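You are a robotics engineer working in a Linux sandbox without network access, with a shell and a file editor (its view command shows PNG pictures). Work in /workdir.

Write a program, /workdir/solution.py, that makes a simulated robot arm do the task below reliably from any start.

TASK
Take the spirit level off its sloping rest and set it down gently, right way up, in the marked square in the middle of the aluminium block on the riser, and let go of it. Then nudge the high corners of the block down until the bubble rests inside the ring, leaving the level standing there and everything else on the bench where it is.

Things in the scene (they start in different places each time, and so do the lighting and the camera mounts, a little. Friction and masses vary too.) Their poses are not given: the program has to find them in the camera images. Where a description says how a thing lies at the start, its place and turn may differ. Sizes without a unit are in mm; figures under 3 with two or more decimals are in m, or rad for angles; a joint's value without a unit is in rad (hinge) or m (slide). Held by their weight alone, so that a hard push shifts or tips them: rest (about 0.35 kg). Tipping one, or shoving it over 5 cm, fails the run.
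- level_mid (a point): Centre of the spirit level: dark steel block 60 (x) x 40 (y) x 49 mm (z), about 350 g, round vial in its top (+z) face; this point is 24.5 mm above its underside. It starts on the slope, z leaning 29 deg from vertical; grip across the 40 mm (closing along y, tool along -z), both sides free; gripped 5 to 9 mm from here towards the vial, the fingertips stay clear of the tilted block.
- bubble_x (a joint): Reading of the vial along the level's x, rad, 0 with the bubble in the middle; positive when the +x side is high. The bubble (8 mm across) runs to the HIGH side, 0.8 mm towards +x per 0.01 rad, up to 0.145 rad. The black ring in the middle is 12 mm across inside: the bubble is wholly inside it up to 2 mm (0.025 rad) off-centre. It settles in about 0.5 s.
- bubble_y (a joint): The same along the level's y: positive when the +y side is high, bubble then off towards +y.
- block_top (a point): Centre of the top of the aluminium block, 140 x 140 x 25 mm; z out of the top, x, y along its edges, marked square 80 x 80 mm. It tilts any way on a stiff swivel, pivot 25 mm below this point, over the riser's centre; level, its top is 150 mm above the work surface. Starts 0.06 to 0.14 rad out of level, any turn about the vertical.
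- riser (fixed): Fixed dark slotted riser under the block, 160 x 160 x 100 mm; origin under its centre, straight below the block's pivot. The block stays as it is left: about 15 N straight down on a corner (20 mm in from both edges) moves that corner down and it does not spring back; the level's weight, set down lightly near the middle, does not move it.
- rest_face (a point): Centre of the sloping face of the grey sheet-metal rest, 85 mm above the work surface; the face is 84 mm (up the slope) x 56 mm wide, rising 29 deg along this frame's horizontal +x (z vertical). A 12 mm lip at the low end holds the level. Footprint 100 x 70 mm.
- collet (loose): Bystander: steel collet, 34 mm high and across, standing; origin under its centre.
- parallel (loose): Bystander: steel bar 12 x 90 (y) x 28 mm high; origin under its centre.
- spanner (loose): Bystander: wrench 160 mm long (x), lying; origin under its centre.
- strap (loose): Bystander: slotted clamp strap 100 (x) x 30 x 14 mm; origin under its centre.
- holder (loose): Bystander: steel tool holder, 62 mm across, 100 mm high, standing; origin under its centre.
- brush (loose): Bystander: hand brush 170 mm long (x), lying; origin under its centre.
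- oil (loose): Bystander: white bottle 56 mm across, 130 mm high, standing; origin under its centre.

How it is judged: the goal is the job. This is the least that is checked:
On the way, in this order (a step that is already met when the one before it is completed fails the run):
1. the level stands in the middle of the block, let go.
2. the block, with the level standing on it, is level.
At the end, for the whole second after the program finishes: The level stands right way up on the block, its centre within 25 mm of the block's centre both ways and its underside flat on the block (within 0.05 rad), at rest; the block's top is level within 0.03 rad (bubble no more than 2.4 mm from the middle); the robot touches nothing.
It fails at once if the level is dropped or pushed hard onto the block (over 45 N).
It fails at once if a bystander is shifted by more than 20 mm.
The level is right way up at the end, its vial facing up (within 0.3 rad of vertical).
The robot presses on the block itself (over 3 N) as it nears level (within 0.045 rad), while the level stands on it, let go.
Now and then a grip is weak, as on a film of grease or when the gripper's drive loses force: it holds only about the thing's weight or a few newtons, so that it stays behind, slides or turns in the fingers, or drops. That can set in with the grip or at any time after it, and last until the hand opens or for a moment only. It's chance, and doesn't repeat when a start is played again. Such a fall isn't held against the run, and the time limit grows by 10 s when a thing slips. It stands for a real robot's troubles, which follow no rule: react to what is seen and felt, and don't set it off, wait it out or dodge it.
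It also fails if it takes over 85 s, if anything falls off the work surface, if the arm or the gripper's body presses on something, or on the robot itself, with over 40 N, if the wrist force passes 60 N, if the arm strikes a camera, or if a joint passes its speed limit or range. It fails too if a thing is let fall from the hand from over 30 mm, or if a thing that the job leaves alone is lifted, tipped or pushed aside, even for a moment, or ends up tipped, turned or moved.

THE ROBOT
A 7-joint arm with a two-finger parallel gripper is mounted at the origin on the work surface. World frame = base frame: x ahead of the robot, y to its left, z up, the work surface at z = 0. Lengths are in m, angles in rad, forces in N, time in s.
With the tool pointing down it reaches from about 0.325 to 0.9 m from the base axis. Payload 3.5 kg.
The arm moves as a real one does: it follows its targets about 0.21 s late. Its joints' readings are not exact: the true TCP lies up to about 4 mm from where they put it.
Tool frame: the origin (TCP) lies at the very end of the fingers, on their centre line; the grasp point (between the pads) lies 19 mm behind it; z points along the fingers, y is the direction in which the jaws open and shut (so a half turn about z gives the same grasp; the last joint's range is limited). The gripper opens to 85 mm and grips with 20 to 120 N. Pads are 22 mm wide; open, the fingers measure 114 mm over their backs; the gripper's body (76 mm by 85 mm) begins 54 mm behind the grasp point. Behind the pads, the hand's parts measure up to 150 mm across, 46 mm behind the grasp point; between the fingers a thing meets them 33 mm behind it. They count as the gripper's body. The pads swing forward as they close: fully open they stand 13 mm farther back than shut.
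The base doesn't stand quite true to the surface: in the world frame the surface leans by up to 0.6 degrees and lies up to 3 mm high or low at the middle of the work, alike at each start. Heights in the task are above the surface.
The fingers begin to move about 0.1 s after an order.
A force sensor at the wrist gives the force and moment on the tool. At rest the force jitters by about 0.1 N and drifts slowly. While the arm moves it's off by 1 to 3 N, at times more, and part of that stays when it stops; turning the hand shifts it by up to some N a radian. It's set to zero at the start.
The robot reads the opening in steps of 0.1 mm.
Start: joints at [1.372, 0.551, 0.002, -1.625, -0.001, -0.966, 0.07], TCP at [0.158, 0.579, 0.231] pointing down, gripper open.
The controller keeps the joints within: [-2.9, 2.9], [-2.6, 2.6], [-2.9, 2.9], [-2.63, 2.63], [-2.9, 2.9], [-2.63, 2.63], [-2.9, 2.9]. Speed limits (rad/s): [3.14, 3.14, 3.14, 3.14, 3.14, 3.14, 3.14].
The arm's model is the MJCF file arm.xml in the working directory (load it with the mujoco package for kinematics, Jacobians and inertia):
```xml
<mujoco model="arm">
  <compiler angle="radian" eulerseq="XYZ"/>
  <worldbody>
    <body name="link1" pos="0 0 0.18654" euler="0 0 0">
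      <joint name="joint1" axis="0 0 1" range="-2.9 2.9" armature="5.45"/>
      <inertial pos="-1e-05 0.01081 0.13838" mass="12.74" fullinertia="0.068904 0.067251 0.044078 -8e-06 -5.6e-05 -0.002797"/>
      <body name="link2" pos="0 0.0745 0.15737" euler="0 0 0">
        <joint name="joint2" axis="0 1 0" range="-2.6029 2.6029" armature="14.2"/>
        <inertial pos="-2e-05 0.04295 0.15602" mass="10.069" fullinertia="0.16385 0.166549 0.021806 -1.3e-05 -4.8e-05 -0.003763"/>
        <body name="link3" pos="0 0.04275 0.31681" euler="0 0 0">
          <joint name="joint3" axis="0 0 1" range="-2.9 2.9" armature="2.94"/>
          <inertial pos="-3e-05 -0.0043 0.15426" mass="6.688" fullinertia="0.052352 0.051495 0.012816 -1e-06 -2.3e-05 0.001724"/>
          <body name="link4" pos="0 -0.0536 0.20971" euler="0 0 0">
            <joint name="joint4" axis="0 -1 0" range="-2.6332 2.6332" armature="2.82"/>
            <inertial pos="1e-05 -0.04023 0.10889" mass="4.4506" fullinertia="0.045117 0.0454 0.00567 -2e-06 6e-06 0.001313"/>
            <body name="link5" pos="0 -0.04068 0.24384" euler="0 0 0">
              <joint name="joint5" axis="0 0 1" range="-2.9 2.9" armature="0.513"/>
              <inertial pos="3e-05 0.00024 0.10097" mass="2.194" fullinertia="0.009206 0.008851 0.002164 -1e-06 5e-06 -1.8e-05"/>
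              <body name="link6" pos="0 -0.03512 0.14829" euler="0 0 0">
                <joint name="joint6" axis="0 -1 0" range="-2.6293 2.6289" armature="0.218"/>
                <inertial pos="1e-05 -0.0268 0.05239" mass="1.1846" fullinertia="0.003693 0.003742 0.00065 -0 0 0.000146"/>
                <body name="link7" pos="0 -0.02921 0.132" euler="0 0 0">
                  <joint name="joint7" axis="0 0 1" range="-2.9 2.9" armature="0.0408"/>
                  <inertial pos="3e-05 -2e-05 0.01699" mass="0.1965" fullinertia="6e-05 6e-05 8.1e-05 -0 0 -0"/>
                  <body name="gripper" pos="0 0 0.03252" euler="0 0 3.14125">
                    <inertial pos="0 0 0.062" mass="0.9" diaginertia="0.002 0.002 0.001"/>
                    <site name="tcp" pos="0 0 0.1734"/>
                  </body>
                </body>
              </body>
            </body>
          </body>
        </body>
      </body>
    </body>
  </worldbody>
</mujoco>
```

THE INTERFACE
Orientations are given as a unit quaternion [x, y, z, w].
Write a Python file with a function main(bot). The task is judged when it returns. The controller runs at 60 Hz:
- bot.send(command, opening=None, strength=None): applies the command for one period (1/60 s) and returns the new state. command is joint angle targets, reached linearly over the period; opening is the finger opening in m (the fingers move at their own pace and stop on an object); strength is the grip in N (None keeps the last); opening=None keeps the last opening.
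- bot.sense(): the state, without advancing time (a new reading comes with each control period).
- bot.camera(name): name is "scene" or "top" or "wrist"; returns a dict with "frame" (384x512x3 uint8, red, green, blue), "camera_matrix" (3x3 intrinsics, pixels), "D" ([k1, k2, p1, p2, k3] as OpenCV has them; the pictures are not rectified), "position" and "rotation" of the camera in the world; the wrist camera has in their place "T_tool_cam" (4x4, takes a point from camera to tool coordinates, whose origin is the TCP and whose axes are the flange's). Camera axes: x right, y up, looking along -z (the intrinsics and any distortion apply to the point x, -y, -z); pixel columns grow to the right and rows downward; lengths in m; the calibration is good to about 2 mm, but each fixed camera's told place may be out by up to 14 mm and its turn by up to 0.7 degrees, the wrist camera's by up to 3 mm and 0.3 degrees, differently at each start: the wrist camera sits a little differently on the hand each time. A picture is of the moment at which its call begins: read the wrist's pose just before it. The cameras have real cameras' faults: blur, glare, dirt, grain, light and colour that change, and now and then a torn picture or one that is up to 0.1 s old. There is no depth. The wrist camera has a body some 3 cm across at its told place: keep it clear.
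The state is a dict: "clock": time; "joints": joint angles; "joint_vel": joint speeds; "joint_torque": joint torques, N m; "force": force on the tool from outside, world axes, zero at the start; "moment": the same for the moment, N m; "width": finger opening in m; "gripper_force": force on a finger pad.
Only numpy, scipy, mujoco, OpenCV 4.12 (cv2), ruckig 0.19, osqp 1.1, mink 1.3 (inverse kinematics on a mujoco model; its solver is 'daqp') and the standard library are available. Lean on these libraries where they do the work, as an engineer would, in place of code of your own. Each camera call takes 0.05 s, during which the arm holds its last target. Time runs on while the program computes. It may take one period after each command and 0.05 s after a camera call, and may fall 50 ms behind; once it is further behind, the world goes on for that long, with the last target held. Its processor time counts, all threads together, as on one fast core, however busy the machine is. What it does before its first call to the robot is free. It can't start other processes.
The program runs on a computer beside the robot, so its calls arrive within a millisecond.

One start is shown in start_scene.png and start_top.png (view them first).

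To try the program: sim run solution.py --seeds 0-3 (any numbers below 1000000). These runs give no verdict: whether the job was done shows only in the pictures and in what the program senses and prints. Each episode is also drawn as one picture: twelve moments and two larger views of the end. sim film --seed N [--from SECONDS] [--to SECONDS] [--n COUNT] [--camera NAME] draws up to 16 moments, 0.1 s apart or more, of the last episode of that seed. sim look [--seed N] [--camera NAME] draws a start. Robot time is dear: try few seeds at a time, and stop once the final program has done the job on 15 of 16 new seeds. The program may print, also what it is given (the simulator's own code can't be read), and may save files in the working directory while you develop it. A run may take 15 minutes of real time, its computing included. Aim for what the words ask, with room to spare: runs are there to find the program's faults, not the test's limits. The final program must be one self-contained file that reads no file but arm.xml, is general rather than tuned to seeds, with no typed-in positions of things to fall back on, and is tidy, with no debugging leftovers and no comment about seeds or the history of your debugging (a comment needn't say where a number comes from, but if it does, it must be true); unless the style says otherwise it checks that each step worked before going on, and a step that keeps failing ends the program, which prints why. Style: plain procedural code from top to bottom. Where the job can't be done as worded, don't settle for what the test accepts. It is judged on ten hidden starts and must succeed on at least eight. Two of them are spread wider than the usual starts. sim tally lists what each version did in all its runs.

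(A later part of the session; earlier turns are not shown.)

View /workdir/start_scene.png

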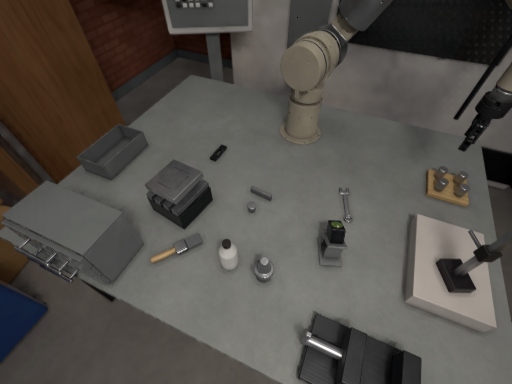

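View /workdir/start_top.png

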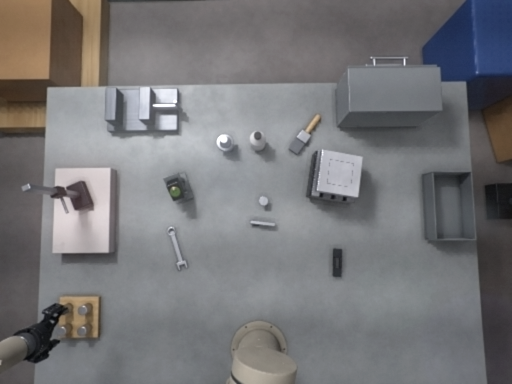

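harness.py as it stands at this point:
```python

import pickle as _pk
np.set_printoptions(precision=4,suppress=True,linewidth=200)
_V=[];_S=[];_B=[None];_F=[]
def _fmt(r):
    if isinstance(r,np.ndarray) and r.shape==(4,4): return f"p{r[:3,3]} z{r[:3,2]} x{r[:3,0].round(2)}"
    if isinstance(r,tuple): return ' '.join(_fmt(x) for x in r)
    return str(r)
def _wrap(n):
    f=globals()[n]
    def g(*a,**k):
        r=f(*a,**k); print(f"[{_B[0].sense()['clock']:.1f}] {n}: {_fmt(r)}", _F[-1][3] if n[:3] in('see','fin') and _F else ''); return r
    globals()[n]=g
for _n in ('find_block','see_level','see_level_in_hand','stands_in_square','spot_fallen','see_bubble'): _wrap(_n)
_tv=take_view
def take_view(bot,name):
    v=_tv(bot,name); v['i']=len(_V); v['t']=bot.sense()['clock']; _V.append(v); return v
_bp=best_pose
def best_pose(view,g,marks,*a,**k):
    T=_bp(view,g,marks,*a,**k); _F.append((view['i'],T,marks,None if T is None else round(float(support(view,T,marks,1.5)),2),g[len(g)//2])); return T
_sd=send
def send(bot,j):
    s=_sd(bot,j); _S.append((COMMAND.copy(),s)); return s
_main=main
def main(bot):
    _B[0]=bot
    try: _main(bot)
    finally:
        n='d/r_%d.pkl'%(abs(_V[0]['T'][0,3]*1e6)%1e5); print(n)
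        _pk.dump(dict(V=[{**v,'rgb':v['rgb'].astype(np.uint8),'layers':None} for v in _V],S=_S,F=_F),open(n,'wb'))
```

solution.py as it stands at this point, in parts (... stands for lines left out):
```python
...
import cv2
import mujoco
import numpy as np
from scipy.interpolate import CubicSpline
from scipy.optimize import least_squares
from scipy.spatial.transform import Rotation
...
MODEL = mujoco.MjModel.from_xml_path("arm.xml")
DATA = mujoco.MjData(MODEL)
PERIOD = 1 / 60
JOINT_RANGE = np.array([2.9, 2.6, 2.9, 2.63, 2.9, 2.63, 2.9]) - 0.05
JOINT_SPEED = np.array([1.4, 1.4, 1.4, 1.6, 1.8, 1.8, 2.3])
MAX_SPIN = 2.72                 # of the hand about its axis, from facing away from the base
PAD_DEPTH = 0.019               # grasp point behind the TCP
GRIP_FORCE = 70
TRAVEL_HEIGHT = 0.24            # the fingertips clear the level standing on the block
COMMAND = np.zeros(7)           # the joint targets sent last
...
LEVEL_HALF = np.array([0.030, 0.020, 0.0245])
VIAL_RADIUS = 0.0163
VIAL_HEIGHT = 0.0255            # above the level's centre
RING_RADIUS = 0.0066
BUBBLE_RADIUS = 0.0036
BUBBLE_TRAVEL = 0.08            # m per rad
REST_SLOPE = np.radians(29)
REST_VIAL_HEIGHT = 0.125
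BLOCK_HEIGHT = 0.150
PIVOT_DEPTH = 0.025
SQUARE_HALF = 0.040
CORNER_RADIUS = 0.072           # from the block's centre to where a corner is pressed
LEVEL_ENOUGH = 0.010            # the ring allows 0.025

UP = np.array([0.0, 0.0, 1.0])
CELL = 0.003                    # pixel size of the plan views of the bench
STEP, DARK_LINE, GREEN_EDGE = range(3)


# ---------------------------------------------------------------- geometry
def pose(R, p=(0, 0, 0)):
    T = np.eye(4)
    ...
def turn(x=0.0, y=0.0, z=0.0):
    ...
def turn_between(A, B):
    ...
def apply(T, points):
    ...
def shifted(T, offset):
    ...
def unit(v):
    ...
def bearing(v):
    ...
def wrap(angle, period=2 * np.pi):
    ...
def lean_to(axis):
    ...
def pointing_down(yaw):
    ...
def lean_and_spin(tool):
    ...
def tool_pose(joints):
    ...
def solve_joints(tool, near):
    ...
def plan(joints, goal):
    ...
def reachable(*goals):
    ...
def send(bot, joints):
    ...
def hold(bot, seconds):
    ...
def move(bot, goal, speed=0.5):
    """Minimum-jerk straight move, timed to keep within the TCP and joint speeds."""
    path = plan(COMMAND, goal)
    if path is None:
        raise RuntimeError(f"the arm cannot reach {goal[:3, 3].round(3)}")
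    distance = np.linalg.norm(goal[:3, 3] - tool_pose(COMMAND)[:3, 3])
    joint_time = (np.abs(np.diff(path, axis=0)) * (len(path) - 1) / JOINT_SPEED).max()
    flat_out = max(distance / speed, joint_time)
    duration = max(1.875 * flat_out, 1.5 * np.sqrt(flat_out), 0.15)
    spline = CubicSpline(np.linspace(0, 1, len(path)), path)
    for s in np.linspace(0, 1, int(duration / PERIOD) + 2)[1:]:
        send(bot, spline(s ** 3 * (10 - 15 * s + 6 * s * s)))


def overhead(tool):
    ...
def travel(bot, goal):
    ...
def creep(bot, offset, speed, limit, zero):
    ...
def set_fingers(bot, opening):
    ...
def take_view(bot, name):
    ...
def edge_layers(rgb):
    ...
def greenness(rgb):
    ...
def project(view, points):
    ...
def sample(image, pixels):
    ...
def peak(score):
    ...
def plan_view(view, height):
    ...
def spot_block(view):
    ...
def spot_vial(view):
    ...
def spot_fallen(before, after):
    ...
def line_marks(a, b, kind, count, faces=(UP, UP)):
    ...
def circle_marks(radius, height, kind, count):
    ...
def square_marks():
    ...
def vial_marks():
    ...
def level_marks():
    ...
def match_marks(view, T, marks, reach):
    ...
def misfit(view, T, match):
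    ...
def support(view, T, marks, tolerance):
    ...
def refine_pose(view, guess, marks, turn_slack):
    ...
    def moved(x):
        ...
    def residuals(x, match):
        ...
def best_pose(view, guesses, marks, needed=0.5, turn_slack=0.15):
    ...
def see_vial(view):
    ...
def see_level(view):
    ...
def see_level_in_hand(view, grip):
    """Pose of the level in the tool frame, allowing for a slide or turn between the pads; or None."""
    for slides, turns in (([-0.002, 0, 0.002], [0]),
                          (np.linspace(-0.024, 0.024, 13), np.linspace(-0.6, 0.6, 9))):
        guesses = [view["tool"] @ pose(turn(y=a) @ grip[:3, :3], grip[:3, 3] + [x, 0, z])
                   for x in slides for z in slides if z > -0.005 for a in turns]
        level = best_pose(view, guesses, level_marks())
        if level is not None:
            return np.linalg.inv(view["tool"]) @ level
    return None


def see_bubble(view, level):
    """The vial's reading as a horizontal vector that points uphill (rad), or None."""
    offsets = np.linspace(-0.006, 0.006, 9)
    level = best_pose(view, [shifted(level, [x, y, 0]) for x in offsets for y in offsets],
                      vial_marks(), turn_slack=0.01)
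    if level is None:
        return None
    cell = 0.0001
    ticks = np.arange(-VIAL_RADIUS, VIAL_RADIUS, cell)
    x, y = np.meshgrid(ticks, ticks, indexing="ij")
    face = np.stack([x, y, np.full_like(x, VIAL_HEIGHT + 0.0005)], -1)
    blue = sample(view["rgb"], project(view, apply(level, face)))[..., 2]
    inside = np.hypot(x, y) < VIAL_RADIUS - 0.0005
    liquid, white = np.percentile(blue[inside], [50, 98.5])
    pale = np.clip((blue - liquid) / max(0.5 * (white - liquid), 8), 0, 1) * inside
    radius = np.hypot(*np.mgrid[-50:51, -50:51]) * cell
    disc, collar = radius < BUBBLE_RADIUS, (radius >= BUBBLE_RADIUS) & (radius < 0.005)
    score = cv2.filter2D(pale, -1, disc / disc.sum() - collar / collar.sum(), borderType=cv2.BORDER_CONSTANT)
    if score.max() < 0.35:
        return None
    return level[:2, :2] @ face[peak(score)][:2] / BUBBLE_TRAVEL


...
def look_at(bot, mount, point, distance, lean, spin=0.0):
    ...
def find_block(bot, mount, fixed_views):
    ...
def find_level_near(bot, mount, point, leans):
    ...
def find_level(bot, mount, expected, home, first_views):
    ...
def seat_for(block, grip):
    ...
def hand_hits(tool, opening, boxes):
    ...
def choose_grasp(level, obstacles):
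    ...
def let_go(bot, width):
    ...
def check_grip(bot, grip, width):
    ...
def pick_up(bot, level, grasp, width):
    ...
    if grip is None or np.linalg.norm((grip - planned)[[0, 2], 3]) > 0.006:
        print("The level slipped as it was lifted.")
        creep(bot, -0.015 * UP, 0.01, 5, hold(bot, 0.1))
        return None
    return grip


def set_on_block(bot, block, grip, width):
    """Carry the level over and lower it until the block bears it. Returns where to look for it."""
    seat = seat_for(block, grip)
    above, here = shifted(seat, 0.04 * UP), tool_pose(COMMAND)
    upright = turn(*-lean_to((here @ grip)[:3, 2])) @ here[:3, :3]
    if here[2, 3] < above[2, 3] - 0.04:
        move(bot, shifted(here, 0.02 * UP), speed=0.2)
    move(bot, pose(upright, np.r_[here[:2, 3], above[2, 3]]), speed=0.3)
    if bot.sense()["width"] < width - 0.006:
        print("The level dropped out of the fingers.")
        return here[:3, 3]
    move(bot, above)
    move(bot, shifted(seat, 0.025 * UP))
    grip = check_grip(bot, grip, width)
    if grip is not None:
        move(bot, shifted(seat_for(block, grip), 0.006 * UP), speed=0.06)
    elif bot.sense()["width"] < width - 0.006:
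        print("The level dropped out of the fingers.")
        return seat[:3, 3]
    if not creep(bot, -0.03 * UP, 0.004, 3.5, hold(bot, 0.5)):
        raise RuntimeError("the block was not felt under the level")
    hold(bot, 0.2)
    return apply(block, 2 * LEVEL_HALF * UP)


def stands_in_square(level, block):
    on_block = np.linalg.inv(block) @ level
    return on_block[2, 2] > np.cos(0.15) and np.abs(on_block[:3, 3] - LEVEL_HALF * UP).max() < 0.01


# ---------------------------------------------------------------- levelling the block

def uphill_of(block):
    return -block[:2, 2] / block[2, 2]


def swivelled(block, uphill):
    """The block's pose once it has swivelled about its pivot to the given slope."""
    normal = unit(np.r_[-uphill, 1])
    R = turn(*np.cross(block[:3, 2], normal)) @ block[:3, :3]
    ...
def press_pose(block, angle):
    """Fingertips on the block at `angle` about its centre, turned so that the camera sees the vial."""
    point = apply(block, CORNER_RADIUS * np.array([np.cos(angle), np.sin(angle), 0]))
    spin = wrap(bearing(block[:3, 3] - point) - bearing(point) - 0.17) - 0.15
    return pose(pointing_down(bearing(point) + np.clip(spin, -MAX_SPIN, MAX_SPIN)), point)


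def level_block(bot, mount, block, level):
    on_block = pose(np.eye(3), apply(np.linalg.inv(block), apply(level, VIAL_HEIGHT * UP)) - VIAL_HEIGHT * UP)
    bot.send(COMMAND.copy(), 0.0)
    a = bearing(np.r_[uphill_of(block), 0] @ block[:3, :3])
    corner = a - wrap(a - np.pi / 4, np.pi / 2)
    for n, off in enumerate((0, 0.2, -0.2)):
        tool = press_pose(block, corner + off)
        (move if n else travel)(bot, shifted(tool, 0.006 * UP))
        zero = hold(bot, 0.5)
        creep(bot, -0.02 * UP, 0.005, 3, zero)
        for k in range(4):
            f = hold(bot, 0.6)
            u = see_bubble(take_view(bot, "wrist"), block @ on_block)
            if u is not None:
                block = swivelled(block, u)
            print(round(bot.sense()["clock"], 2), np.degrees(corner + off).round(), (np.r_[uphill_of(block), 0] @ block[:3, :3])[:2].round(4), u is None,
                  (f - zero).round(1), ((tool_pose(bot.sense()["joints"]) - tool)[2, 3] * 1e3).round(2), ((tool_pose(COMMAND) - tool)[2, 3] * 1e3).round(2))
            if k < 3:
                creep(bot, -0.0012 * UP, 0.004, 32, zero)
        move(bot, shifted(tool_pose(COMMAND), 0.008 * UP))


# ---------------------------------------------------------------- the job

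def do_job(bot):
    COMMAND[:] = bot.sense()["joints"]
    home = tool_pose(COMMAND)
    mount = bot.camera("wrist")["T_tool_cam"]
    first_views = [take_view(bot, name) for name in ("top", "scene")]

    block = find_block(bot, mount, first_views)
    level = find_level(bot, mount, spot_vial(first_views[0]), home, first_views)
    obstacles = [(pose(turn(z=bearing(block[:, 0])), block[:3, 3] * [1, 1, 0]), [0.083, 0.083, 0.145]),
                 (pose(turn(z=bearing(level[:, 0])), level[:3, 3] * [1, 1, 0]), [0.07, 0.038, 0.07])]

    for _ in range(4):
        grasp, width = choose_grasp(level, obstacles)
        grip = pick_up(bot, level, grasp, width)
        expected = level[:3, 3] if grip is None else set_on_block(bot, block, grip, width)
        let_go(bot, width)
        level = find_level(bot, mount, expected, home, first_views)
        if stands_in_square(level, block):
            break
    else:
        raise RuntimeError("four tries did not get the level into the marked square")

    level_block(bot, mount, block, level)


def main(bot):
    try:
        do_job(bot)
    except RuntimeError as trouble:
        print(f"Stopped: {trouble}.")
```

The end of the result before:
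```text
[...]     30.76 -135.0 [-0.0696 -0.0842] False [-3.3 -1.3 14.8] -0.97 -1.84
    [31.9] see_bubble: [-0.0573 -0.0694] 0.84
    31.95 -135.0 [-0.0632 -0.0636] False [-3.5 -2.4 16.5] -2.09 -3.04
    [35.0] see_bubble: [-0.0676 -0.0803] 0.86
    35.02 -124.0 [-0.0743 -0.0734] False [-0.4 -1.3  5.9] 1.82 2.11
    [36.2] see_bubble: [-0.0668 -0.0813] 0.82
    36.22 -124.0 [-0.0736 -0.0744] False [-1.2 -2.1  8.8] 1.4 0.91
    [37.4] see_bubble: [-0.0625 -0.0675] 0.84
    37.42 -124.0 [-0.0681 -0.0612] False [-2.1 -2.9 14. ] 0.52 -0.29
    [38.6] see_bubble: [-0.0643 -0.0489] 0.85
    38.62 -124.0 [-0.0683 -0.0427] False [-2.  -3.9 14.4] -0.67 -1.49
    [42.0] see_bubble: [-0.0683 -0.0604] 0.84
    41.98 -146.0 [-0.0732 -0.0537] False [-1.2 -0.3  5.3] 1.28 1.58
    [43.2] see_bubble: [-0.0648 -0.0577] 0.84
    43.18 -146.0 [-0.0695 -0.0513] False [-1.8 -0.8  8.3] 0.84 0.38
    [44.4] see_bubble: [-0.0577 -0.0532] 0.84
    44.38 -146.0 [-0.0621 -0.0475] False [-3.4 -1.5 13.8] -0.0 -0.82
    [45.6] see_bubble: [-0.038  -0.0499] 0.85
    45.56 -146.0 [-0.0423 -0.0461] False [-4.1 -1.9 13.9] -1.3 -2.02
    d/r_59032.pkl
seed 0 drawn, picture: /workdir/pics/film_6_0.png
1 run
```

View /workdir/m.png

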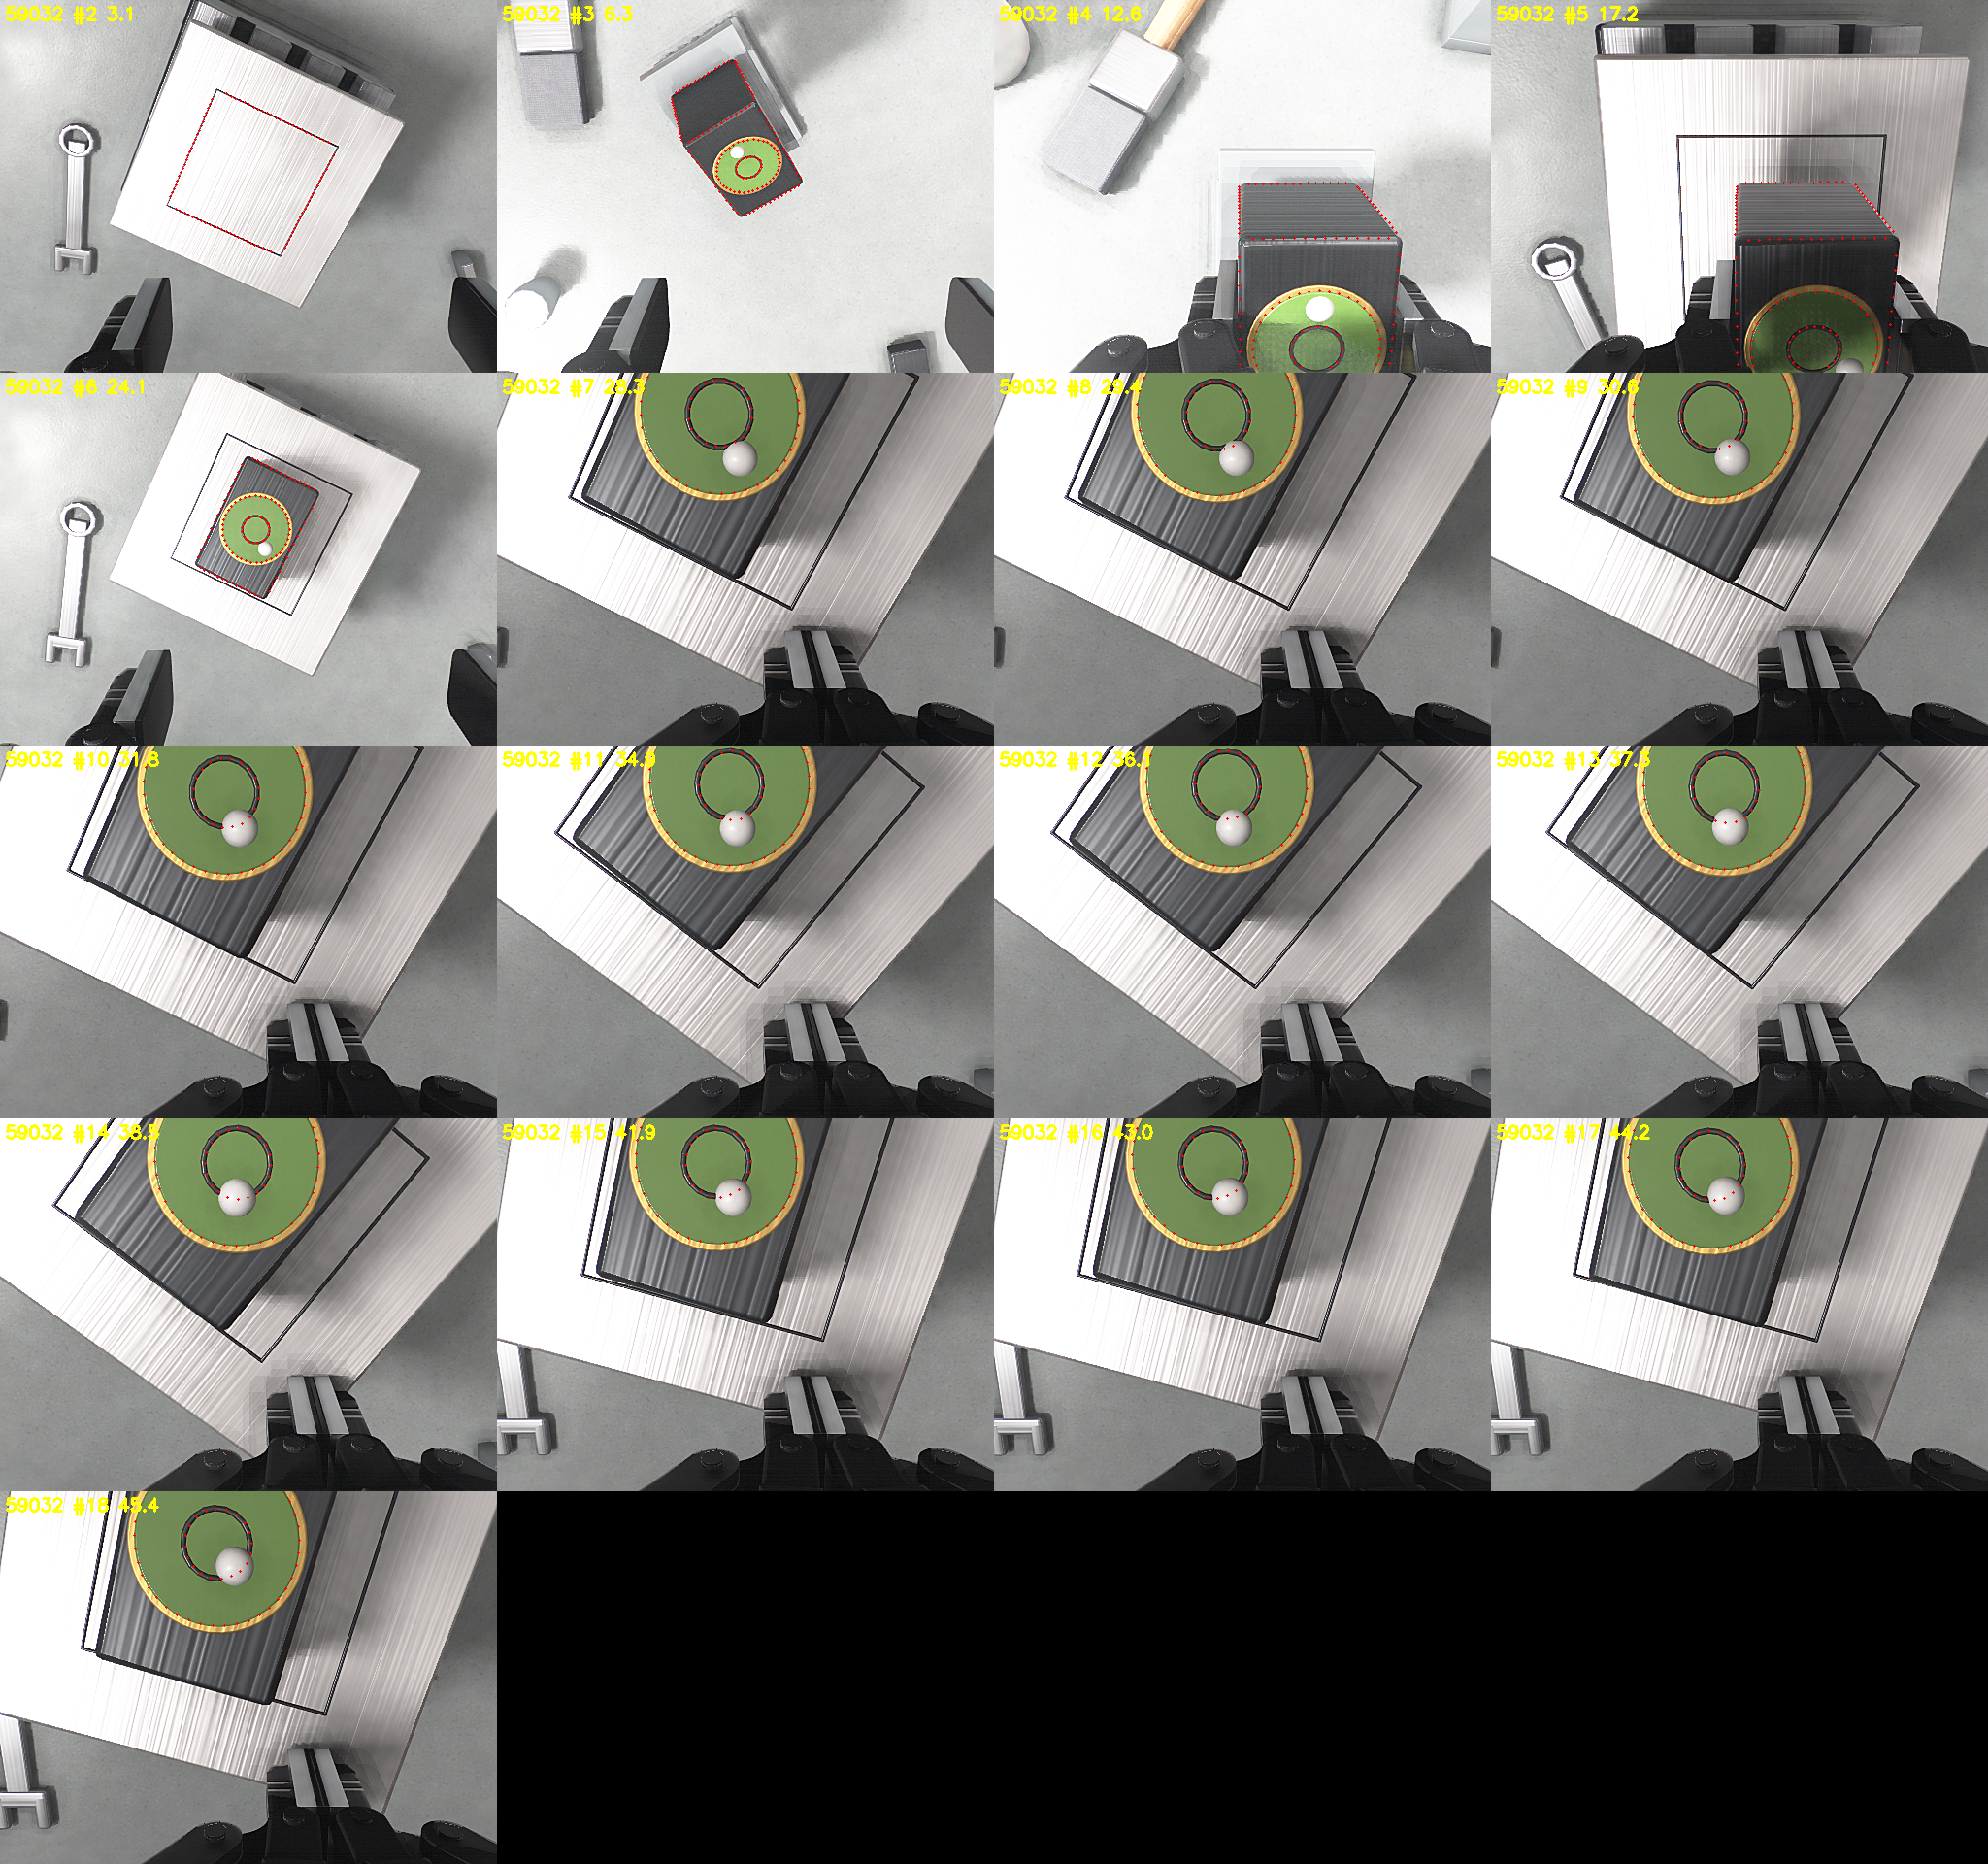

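```bash
cd /workdir; cat > log.py <<'E'
import sys,pickle
from solution import *
np.set_printoptions(precision=1,suppress=True,linewidth=200)
o=pickle.load(open(f'd/r_{sys.argv[1]}.pkl','rb'));a,b,n=map(float,sys.argv[2:5])
for q,s in o['S'][::int(n)]:
    if a<s['clock']<b: print(round(s['clock'],2),tool_pose(s['joints'])[:3,3]*1e3,round(tool_pose(q)[2,3]*1e3,1),s['force'],round(s['width']*1e3,1),round(s['gripper_force'],1))
E
python log.py 59032 9.5 23 14
python - <<'E'
s=open('solution.py').read()
def rep(a,b):
    global s
    assert s.count(a)==1,a
    s=s.replace(a,b)
def between(a,b,new):
    global s
    i=s.index(a);j=s.index(b,i);s=s[:i]+new+s[j:]
rep('''CORNER_RADIUS = 0.072           # from the block's centre to where a corner is pressed
LEVEL_ENOUGH = 0.010            # the ring allows 0.025
''','''LONG_LEVER, SHORT_LEVER = 0.058, 0.040   # where a corner is pressed, from the block's centre
SWIVEL_STIFFNESS = 55           # N m per rad: the swivel gives a little before it slides
PRESS_STIFFNESS = 4500          # N per m, of arm and swivel together
LEVEL_AIM = 0.009               # the ring allows 0.025
LEVEL_ENOUGH = 0.018
''')
rep('''joint speeds."""
    path''','''joint speeds; returns the states."""
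    path''')
rep('''    for s in np.linspace(0, 1, int(duration / PERIOD) + 2)[1:]:
        send(bot, spline(s ** 3 * (10 - 15 * s + 6 * s * s)))
''','''    s = np.linspace(0, 1, int(duration / PERIOD) + 2)[1:]
    return [send(bot, joints) for joints in spline(s ** 3 * (10 - 15 * s + 6 * s * s))]
''')
rep('''            return np.linalg.inv(view["tool"]) @ level
''','''            seen = np.linalg.inv(view["tool"]) @ level
            return pose(turn(y=turn_between(grip, seen)[1]) @ grip[:3, :3], seen[:3, 3])
''')
between('def set_on_block','def stands_in','''def carry(bot, block, grip, width):
    """Turn the level upright and bring it over the block. Returns where it was lost, if it was."""
    above, here = shifted(seat_for(block, grip), 0.05 * UP), tool_pose(COMMAND)
    upright = turn(*-lean_to((here @ grip)[:3, 2])) @ here[:3, :3]
    for waypoint in (shifted(here, 0.02 * UP), pose(upright, np.r_[here[:2, 3], above[2, 3]]), above):
        for state in move(bot, waypoint, speed=0.4):
            if state["width"] < width - 0.004:
                return tool_pose(state["joints"])[:3, 3]
    return None


def set_down(bot, block, grip, width):
    """See how the level now sits in the hand, and lower it until the block bears its weight."""
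    seen = check_grip(bot, grip, width)
    if bot.sense()["width"] < width - 0.006:
        print("The level dropped out of the fingers over the block.")
        return
    move(bot, shifted(seat_for(block, grip if seen is None else seen), 0.025 * UP), speed=0.1)
    zero = hold(bot, 0.4)
    if not creep(bot, -0.018 * UP, 0.015, 6, zero) and not creep(bot, -0.02 * UP, 0.004, 3.5, hold(bot, 0.3)):
        print("The block was not felt under the level.")
    hold(bot, 0.2)


def move_level(bot, level, block, obstacles):
    """One try at getting the level onto the block and letting go. Returns where to look for it."""
    grasp, width = choose_grasp(level, obstacles)
    grip = pick_up(bot, level, grasp, width)
    if grip is None:
        expected = level[:3, 3]
    elif (lost := carry(bot, block, grip, width)) is not None:
        print("The level dropped out of the fingers on the way.")
        over_block = np.linalg.norm(lost[:2] - block[:2, 3]) < 0.07
        expected = np.r_[lost[:2], 2 * LEVEL_HALF[2] + over_block * BLOCK_HEIGHT]
    else:
        set_down(bot, block, grip, width)
        expected = apply(block, 2 * LEVEL_HALF * UP)
    let_go(bot, width)
    return expected


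''')
between('def uphill_of','# ---------------------------------------------------------------- the job','''def swivelled(block, slope):
    """The block's pose once it has swivelled about its pivot to the given slope."""
    flat = turn(*-lean_to(block[:3, 2])) @ block[:3, :3]
    R = flat @ turn(x=slope[1], y=-slope[0])
    return pose(R, block[:3, 3] + PIVOT_DEPTH * (R[:, 2] - block[:3, 2]))


def press_pose(block, spot):
    """Fingertips on a spot of the block's top, the hand turned so that the camera sees the vial."""
    point = apply(block, np.r_[spot, 0])
    spin = wrap(bearing(block[:3, 3] - point) - bearing(point) - 0.17) - 0.15
    return pose(pointing_down(bearing(point) + np.clip(spin, -MAX_SPIN, MAX_SPIN)), point)


def read_slope(bot, mount, level):
    """The bubble's reading from where the hand is, or failing that from further off."""
    hold(bot, 0.7)
    slope = see_bubble(take_view(bot, "wrist"), level)
    for lean in ((0.25, 0), (-0.1, 0.25), (-0.1, -0.25)):
        if slope is None:
            slope = see_bubble(look_at(bot, mount, apply(level, VIAL_HEIGHT * UP), 0.2, lean), level)
    if slope is None:
        raise RuntimeError("the bubble cannot be seen")
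    return slope


def press_corner(bot, block, stand, slope, spot, axis):
    """From just above a spot, press it down in shrinking steps until the slope along `axis` is gone."""
    zero = hold(bot, 0.45)
    if not creep(bot, -0.02 * UP, 0.006, 3, zero):
        raise RuntimeError("the block's corner was not felt")
    force = (hold(bot, 0.2) - zero)[2]
    for _ in range(6):
        excess = slope[axis] * np.sign(spot[axis])
        if excess < 0.003 or slope @ spot < 0:
            break
        take_up = max(11 - force, 0) / PRESS_STIFFNESS
        too_hard = creep(bot, -(0.9 * excess * LONG_LEVER + take_up) * UP, 0.006, 32, zero)
        force = (hold(bot, 0.65) - zero)[2]
        reading = see_bubble(take_view(bot, "wrist"), swivelled(block, slope * np.eye(2)[1 - axis]) @ stand)
        if too_hard or reading is None:
            break
        slope = reading + force * spot / SWIVEL_STIFFNESS


def level_block(bot, mount, block, level):
    """Nudge the high corners down until the bubble is central; returns its last reading.

    The swivel slides about whichever of the block's axes the press has more leverage on, so
    pressing a little to one side of the corner's diagonal takes out one slope at a time.
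    """
    vial = apply(np.linalg.inv(block) @ level, VIAL_HEIGHT * UP)
    stand = pose(np.eye(3), vial - VIAL_HEIGHT * UP)  # the level on the block, with the block's axes
    slope = read_slope(bot, mount, block @ stand)
    bot.send(COMMAND.copy(), 0.0)
    corner = np.zeros(2)
    for presses in range(8):
        hurried = presses >= 5 or bot.sense()["clock"] > 72
        if np.linalg.norm(slope) < (LEVEL_ENOUGH if hurried else LEVEL_AIM):
            return slope
        block, axis = swivelled(block, slope), np.abs(slope).argmax()
        high = np.where(slope + 0.006 * corner > 0, 1, -1)  # favours the corner the hand is at
        spot = high * np.where(np.arange(2) == axis, LONG_LEVER, SHORT_LEVER)
        hover = shifted(press_pose(block, spot), 0.007 * UP)
        if np.linalg.norm((tool_pose(COMMAND) - hover)[:3, 3]) < 0.04:
            move(bot, hover)
        else:
            travel(bot, hover)
        corner = high
        press_corner(bot, block, stand, slope, spot, axis)
        move(bot, shifted(tool_pose(COMMAND), 0.009 * UP))
        slope = read_slope(bot, mount, swivelled(block, slope * np.eye(2)[1 - axis]) @ stand)
    raise RuntimeError("the bubble does not come to rest inside the ring")


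''')
rep('''levelling the block

def swiv''','''levelling the block
# A slope is the block's rise along its own x and y, as the bubble shows it.

def swiv''')
rep("reading as a horizontal vector that points uphill (rad), or None","reading along the x and y of the level's expected pose, or None")
rep("level[:2, :2] @ face[peak","face[peak")
between('''        grasp, width = choose_grasp(level, obstacles)
        grip''','        level = find_level(bot, mount, expected','''        expected = move_level(bot, level, block, obstacles)
''')
rep('''    level_block(bot, mount, block, level)

''','''    slope = level_block(bot, mount, block, level)
    move(bot, overhead(tool_pose(COMMAND)))
    hold(bot, 0.3)
    print(f"Done: the bubble rests {1000 * BUBBLE_TRAVEL * np.linalg.norm(slope):.1f} mm from the middle.")

''')
open('solution.py','w').write(s)
h=open('harness.py').read()
h=h.replace("    try: _main(bot)\n","""    try:
        _main(bot); t=bot.sense()['clock']
        b=[f[1] for f in _F if f[1] is not None][0]; b=swivelled(b,np.zeros(2))
        if t<80:
            v=look_at(bot,bot.camera('wrist')['T_tool_cam'],b[:3,3],.29,(.1,0),lean_and_spin(tool_pose(COMMAND))[1]*.9)
            B=best_pose(v,[shifted(b,[x,y,0]) for x in(-.004,0,.004) for y in(-.004,0,.004)],square_marks()); L=see_level(v)
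            print('CHECK t',round(t,1),'block normal',B[:2,2],'level on block mm',(np.linalg.inv(B)@L)[:3,3]*1e3,'bubble',see_bubble(v,pose(B[:3,:3],L[:3,3])))
""")
open('harness.py','w').write(h)
E
cat solution.py harness.py > dev.py; sim run dev.py --seeds 2,4,21,19 | tee out.txt
```

```text
9.63 [ 641.3 -223.8  138.2] 130.5 [ 1.  -0.9  0.6] 64.0 0.0
9.87 [ 641.3 -223.8  128.9] 121.2 [ 0.4 -0.8  0.4] 64.0 0.0
10.1 [ 641.4 -223.8  119.8] 111.9 [ 0.9 -0.5  0.9] 64.0 0.0
10.33 [ 641.3 -223.7  110.5] 102.6 [ 0.9 -0.8  0.3] 64.0 0.0
10.57 [ 641.3 -223.8  101.3] 93.4 [ 0.5 -1.   0.7] 64.0 0.0
10.8 [ 641.  -223.6   92.5] 90.7 [ 0.2 -1.   0.3] 64.0 0.0
11.43 [ 641.7 -224.3   91.3] 91.0 [-1.1 -0.8  5.9] 39.3 71.9
11.67 [ 641.6 -224.1   91.3] 96.7 [ 1.8 -2.1 -0.5] 39.3 71.4
11.9 [ 640.2 -223.1   97. ] 104.2 [ 1.3 -1.1 -3.1] 39.3 71.1
12.13 [ 641.2 -223.5  104.4] 105.7 [ 0.7 -0.7 -3. ] 39.3 71.1
12.37 [ 641.1 -223.5  105.3] 105.7 [ 0.7 -0.5 -3. ] 39.3 71.1
12.86 [ 641.2 -223.7  105.7] 107.6 [ 0.6 -0.5 -3.2] 39.3 71.1
13.09 [ 640.8 -223.5  110.4] 123.1 [ 0.8 -0.3 -3.5] 39.3 71.1
13.32 [ 642.  -224.   124.2] 126.1 [ 0.5 -1.2 -2.5] 39.3 71.1
13.56 [ 639.9 -224.1  126.4] 137.4 [-0.  -0.7 -3.7] 39.3 71.1
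13.79 [ 640.5 -222.7  140.3] 163.5 [-0.5 -1.7 -3. ] 39.3 70.9
14.03 [ 642.9 -220.6  166.6] 190.3 [-0.2 -1.  -3.2] 39.3 71.0
14.26 [ 643.9 -220.7  190.3] 202.8 [ 0.9 -0.8 -3.6] 39.3 71.0
14.49 [ 643.  -221.4  200.5] 203.5 [ 1.1 -0.4 -3.3] 39.3 71.0
14.72 [ 639.9 -221.   202.7] 203.5 [ 1.5 -1.9 -3.6] 39.3 70.9
14.96 [ 629.  -194.4  203.1] 203.5 [ 0.5 -1.7 -2.9] 39.3 70.9
15.19 [ 605.4 -132.1  203.9] 203.5 [ 2.2 -1.1 -2.8] 39.3 70.9
15.43 [569.5 -38.3 204.7] 203.5 [ 2.4 -1.1 -3.1] 39.3 71.0
15.66 [527.8  65.8 205.5] 203.5 [ 2.3 -1.8 -4.3] 39.3 71.0
15.89 [489.4 160.7 205.5] 203.5 [ 1.3 -0.  -4.1] 39.3 71.0
16.12 [461.1 226.2 205.5] 203.5 [ 0.7  0.2 -4.1] 39.3 71.0
16.36 [448.5 255.2 204.7] 203.4 [ 0.6 -0.6 -3.7] 39.3 71.0
16.59 [446.9 260.2 201. ] 188.5 [ 0.6 -0.9 -3.1] 39.3 71.0
16.82 [445.3 260.9 189.3] 188.5 [ 1.  -0.7 -3.9] 39.3 71.0
17.31 [445.5 261.6 188.6] 188.4 [ 0.6 -1.  -3.6] 39.3 71.0
17.54 [445.5 261.7 188.1] 184.5 [ 0.8 -1.2 -3.6] 39.3 71.0
17.77 [445.2 262.2 182.8] 175.4 [ 0.4 -0.3 -3.6] 39.3 71.0
18.01 [445.3 261.5 174.3] 170.0 [ 0.7 -0.7 -3.5] 39.3 71.0
18.24 [445.5 261.5 170.4] 169.7 [ 0.5 -1.1 -4. ] 39.3 71.0
18.48 [445.4 261.9 170. ] 169.7 [ 0.9 -1.1 -3.6] 39.3 71.0
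18.71 [445.4 262.  169.8] 169.3 [ 0.8 -0.9 -3.4] 39.3 71.0
18.94 [445.4 262.  169.2] 168.4 [ 1.1 -1.3 -3.5] 39.3 71.0
19.18 [445.3 262.  168.2] 167.5 [ 0.8 -0.7 -3.6] 39.3 71.0
19.41 [445.3 262.  167.3] 166.5 [ 0.6 -0.9 -3.8] 39.3 71.0
19.64 [445.3 262.  166.4] 165.6 [ 0.9 -0.3 -3.4] 39.3 71.0
19.88 [445.3 262.  165.5] 164.7 [ 0.5 -0.8 -3.5] 39.3 71.0
20.11 [445.3 262.  164.5] 163.7 [ 1.1 -0.7 -3.3] 39.3 71.0
20.34 [445.3 262.1 163.6] 162.8 [ 0.9 -0.9 -3.4] 39.3 71.0
20.57 [445.3 262.1 162.6] 161.9 [ 1.2 -0.8 -3.5] 39.3 71.0
20.81 [445.4 262.1 161.9] 160.9 [ 0.5 -0.7 -1.2] 39.3 71.1
21.04 [445.6 262.2 161.8] 161.8 [ 0.1 -0.5  3.4] 39.3 71.5
21.69 [445.  261.7 161.6] 167.9 [ 0.7 -0.3 -0.2] 64.0 0.0
21.93 [445.  261.3 172.4] 194.0 [ 1.  -0.2  0.4] 64.0 0.0
22.16 [445.9 262.1 198. ] 211.2 [ 0.2 -0.5 -0.5] 64.0 0.0
22.41 [445.4 261.8 210.4] 221.2 [ 1.  -0.5 -0.4] 72.1 0.0
22.64 [445.4 261.6 227. ] 240.0 [-0.1 -1.2 -0. ] 85.0 0.0
22.88 [445.4 262.3 239.5] 249.0 [ 1.4  0.8 -0.5] 85.0 0.0
seed 2: ran (48.82 s, 3.47 s of it while the program computed)
  peaks (forces smoothed over 0.04 s; joint_speed as a share of its limit): {'wrist_N': 17.23, 'joint_speed': 0.69}
  printed:
    [3.3] find_block: p[0.4032 0.2294 0.1501] z[-0.0665  0.0544  0.9963] x[0.84 0.54 0.03] 0.93
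    [6.6] see_level: p[ 0.5352 -0.2339  0.101 ] z[-0.3695  0.2974  0.8803] x[ 0.67 -0.57  0.47] 0.9
    [12.6] see_level_in_hand: p[-0.0006 -0.     -0.0113] z[ 0.0047  0.     -1.    ] x[1. 0. 0.] 0.63
    [17.1] see_level_in_hand: p[-0.0008  0.0001 -0.0104] z[-0.0045  0.     -1.    ] x[ 1.  0. -0.] 0.71
    [25.5] see_level: p[0.4035 0.2314 0.1741] z[-0.0809  0.0493  0.9955] x[0.84 0.54 0.04] 0.87
    [25.5] stands_in_square: True 
    [26.4] see_bubble: [ 0.0325 -0.0813] 0.9
    [32.5] see_bubble: [ 0.025  -0.0213] 0.9
    [33.7] see_bubble: [0.0237 0.0037] 0.88
    [34.8] see_bubble: [0.0225 0.0137] 0.87
    [35.8] see_bubble: [0.0237 0.0162] 0.87
    [37.0] see_bubble: [0.0362 0.0012] 0.88
    [41.1] see_bubble: [0.01 0.01] 0.89
    [42.2] see_bubble: [-0.01    0.0112] 0.88
    [43.2] see_bubble: [-0.0138  0.0112] 0.87
    [44.4] see_bubble: [ 0.0025 -0.    ] 0.9
    Done: the bubble rests 0.2 mm from the middle.
    [47.3] see_level: p[0.4108 0.2309 0.1733] z[-0.0122 -0.0209  0.9997] x[0.84 0.53 0.02] 0.93
    [47.5] see_bubble: [-0.0025  0.0037] 0.95
    CHECK t 45.3 block normal [ 0.0059 -0.0042] level on block mm [ 2.3143  0.5651 23.5096] bubble [-0.0025  0.0037]
    d/r_53310.pkl
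seed 4: ran (53.28 s, 3.98 s of it while the program computed)
  peaks (forces smoothed over 0.04 s; joint_speed as a share of its limit): {'wrist_N': 16.0, 'joint_speed': 0.69}
  printed:
    [4.2] find_block: p[0.6215 0.0948 0.1465] z[-0.0756  0.0412  0.9963] x[0.87 0.48 0.05] 0.98
    [6.7] see_level: p[ 0.64   -0.1168  0.0977] z[-0.4821  0.0503  0.8747] x[ 0.87 -0.09  0.48] 0.91
    [12.6] see_level_in_hand: p[ 0.0018 -0.0005 -0.013 ] z[ 0.008 -0.    -1.   ] x[1.   0.   0.01] 0.77
    [15.9] see_level_in_hand: p[ 0.002  -0.0003 -0.013 ] z[ 0.0039 -0.     -1.    ] x[1. 0. 0.] 0.78
    [24.5] see_level: p[0.6207 0.0961 0.1695] z[-0.0796  0.05    0.9956] x[0.87 0.48 0.05] 0.91
    [24.5] stands_in_square: True 
    [25.5] see_bubble: [ 0.045  -0.0825] 0.92
    [31.4] see_bubble: [ 0.0275 -0.0288] 0.87
    [32.8] see_bubble: [ 0.0262 -0.0013] 0.89
    [33.9] see_bubble: [0.0262 0.01  ] 0.88
    [34.9] see_bubble: [0.0262 0.015 ] 0.87
    [36.1] see_bubble: [ 0.0412 -0.0025] 0.84
    [39.7] see_bubble: [0.0187 0.0012] 0.9
    [41.0] see_bubble: [-0.0038  0.0075] 0.88
    [42.0] see_bubble: [-0.0113  0.0037] 0.89
    [43.0] see_bubble: [-0.0125  0.0075] 0.88
    [44.2] see_bubble: [ 0.0037 -0.01  ] 0.92
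    [47.7] see_bubble: [-0.0038  0.0075] 0.88
    [48.9] see_bubble: [ 0.0037 -0.0013] 0.89
    Done: the bubble rests 0.3 mm from the middle.
    [51.8] see_level: p[0.6229 0.0941 0.1701] z[-0.0102  0.0095  0.9999] x[-0.88 -0.48 -0.  ] 0.95
    [51.9] see_bubble: [ 0.0062 -0.0038] 0.96
    CHECK t 49.9 block normal [-0.0175 -0.003 ] level on block mm [ 0.9167 -0.1643 23.1379] bubble [ 0.0062 -0.0038]
    d/r_66822.pkl
seed 21: ran (46.96 s, 3.49 s of it while the program computed)
  peaks (forces smoothed over 0.04 s; joint_speed as a share of its limit): {'wrist_N': 18.6, 'joint_speed': 0.55}
  printed:
    [4.2] find_block: p[0.5873 0.0984 0.1496] z[-0.0129  0.1164  0.9931] x[ 0.85  0.52 -0.05] 0.97
    [6.7] see_level: p[ 0.5075 -0.0703  0.1026] z[-0.4467  0.1396  0.8837] x[ 0.85 -0.25  0.47] 0.92
    [12.7] see_level_in_hand: p[ 0.0005 -0.0005 -0.0141] z[ 0.0011 -0.     -1.    ] x[1. 0. 0.] 0.76
    [15.9] see_level_in_hand: p[-0.0001 -0.0001 -0.0122] z[-0.0115 -0.     -0.9999] x[ 1.    0.   -0.01] 0.76
    [24.6] see_level: p[0.5892 0.101  0.1734] z[-0.0231  0.1484  0.9887] x[-0.86 -0.51  0.06] 0.86
    [24.6] stands_in_square: True 
    [25.5] see_bubble: [-0.0475 -0.1138] 0.97
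    [31.4] see_bubble: [-0.03   -0.0375] 0.87
    [32.8] see_bubble: [-0.03    0.0012] 0.9
    [33.9] see_bubble: [-0.03   0.015] 0.9
    [35.1] see_bubble: [-0.0413 -0.0013] 0.87
    [39.2] see_bubble: [-0.0175  0.0162] 0.91
    [40.5] see_bubble: [0.0075 0.0175] 0.9
    [41.5] see_bubble: [0.0162 0.0187] 0.89
    [42.8] see_bubble: [-0.     0.005] 0.9
    Done: the bubble rests 0.4 mm from the middle.
    [45.5] see_level: p[0.5911 0.0966 0.1735] z[-0.0257  0.0005  0.9997] x[0.86 0.52 0.02] 0.95
    [45.6] see_bubble: [-0.0038  0.0025] 0.97
    CHECK t 43.7 block normal [0.0072 0.0006] level on block mm [ 2.963  -0.9543 23.0319] bubble [-0.0038  0.0025]
    d/r_78725.pkl
seed 19: ran (49.83 s, 3.63 s of it while the program computed)
  peaks (forces smoothed over 0.04 s; joint_speed as a share of its limit): {'wrist_N': 17.44, 'joint_speed': 0.7}
  printed:
    [4.3] find_block: p[ 0.4163 -0.0947  0.1488] z[-0.0456  0.0644  0.9969] x[0.93 0.36 0.02] 0.97
    [7.2] see_level: p[0.4015 0.2504 0.1042] z[-0.4623  0.0952  0.8816] x[ 0.86 -0.17  0.47] 0.91
    [13.6] see_level_in_hand: p[ 0.0008 -0.0022 -0.0108] z[-0.0047  0.     -1.    ] x[ 1.  0. -0.] 0.76
    [17.4] see_level_in_hand: p[ 0.0008 -0.0019 -0.0105] z[-0.0107  0.     -0.9999] x[ 1.    0.   -0.01] 0.73
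    [26.1] see_level: p[ 0.4184 -0.0929  0.1729] z[-0.0637  0.0677  0.9957] x[-0.94 -0.35 -0.04] 0.89
    [26.1] stands_in_square: True 
    [27.0] see_bubble: [ 0.0187 -0.0863] 0.91
    [33.6] see_bubble: [ 0.0037 -0.0263] 0.92
    [34.9] see_bubble: [0.0025 0.0037] 0.89
    [36.0] see_bubble: [0.0012 0.0162] 0.88
    [37.3] see_bubble: [ 0.0162 -0.    ] 0.9
    [41.1] see_bubble: [0.0012 0.0112] 0.85
    [42.2] see_bubble: [-0.0075  0.0125] 0.85
    [43.2] see_bubble: [-0.0113  0.0112] 0.84
    [44.2] see_bubble: [-0.015   0.0125] 0.84
    [45.4] see_bubble: [-0.      0.0012] 0.87
    Done: the bubble rests 0.1 mm from the middle.
    [48.4] see_level: p[ 0.4199 -0.0995  0.172 ] z[-0.0184  0.0063  0.9998] x[0.94 0.34 0.02] 0.94
    [48.5] see_bubble: [0.0012 0.005 ] 0.95
    CHECK t 46.3 block normal [ 0.0036 -0.0162] level on block mm [ 3.2804 -0.8215 23.1167] bubble [0.0012 0.005 ]
    d/r_78271.pkl
seed 2 drawn, picture: /workdir/pics/film_10_2.png
seed 4 drawn, picture: /workdir/pics/film_10_4.png
seed 19 drawn, picture: /workdir/pics/film_10_19.png
seed 21 drawn, picture: /workdir/pics/film_10_21.png
4 run
```

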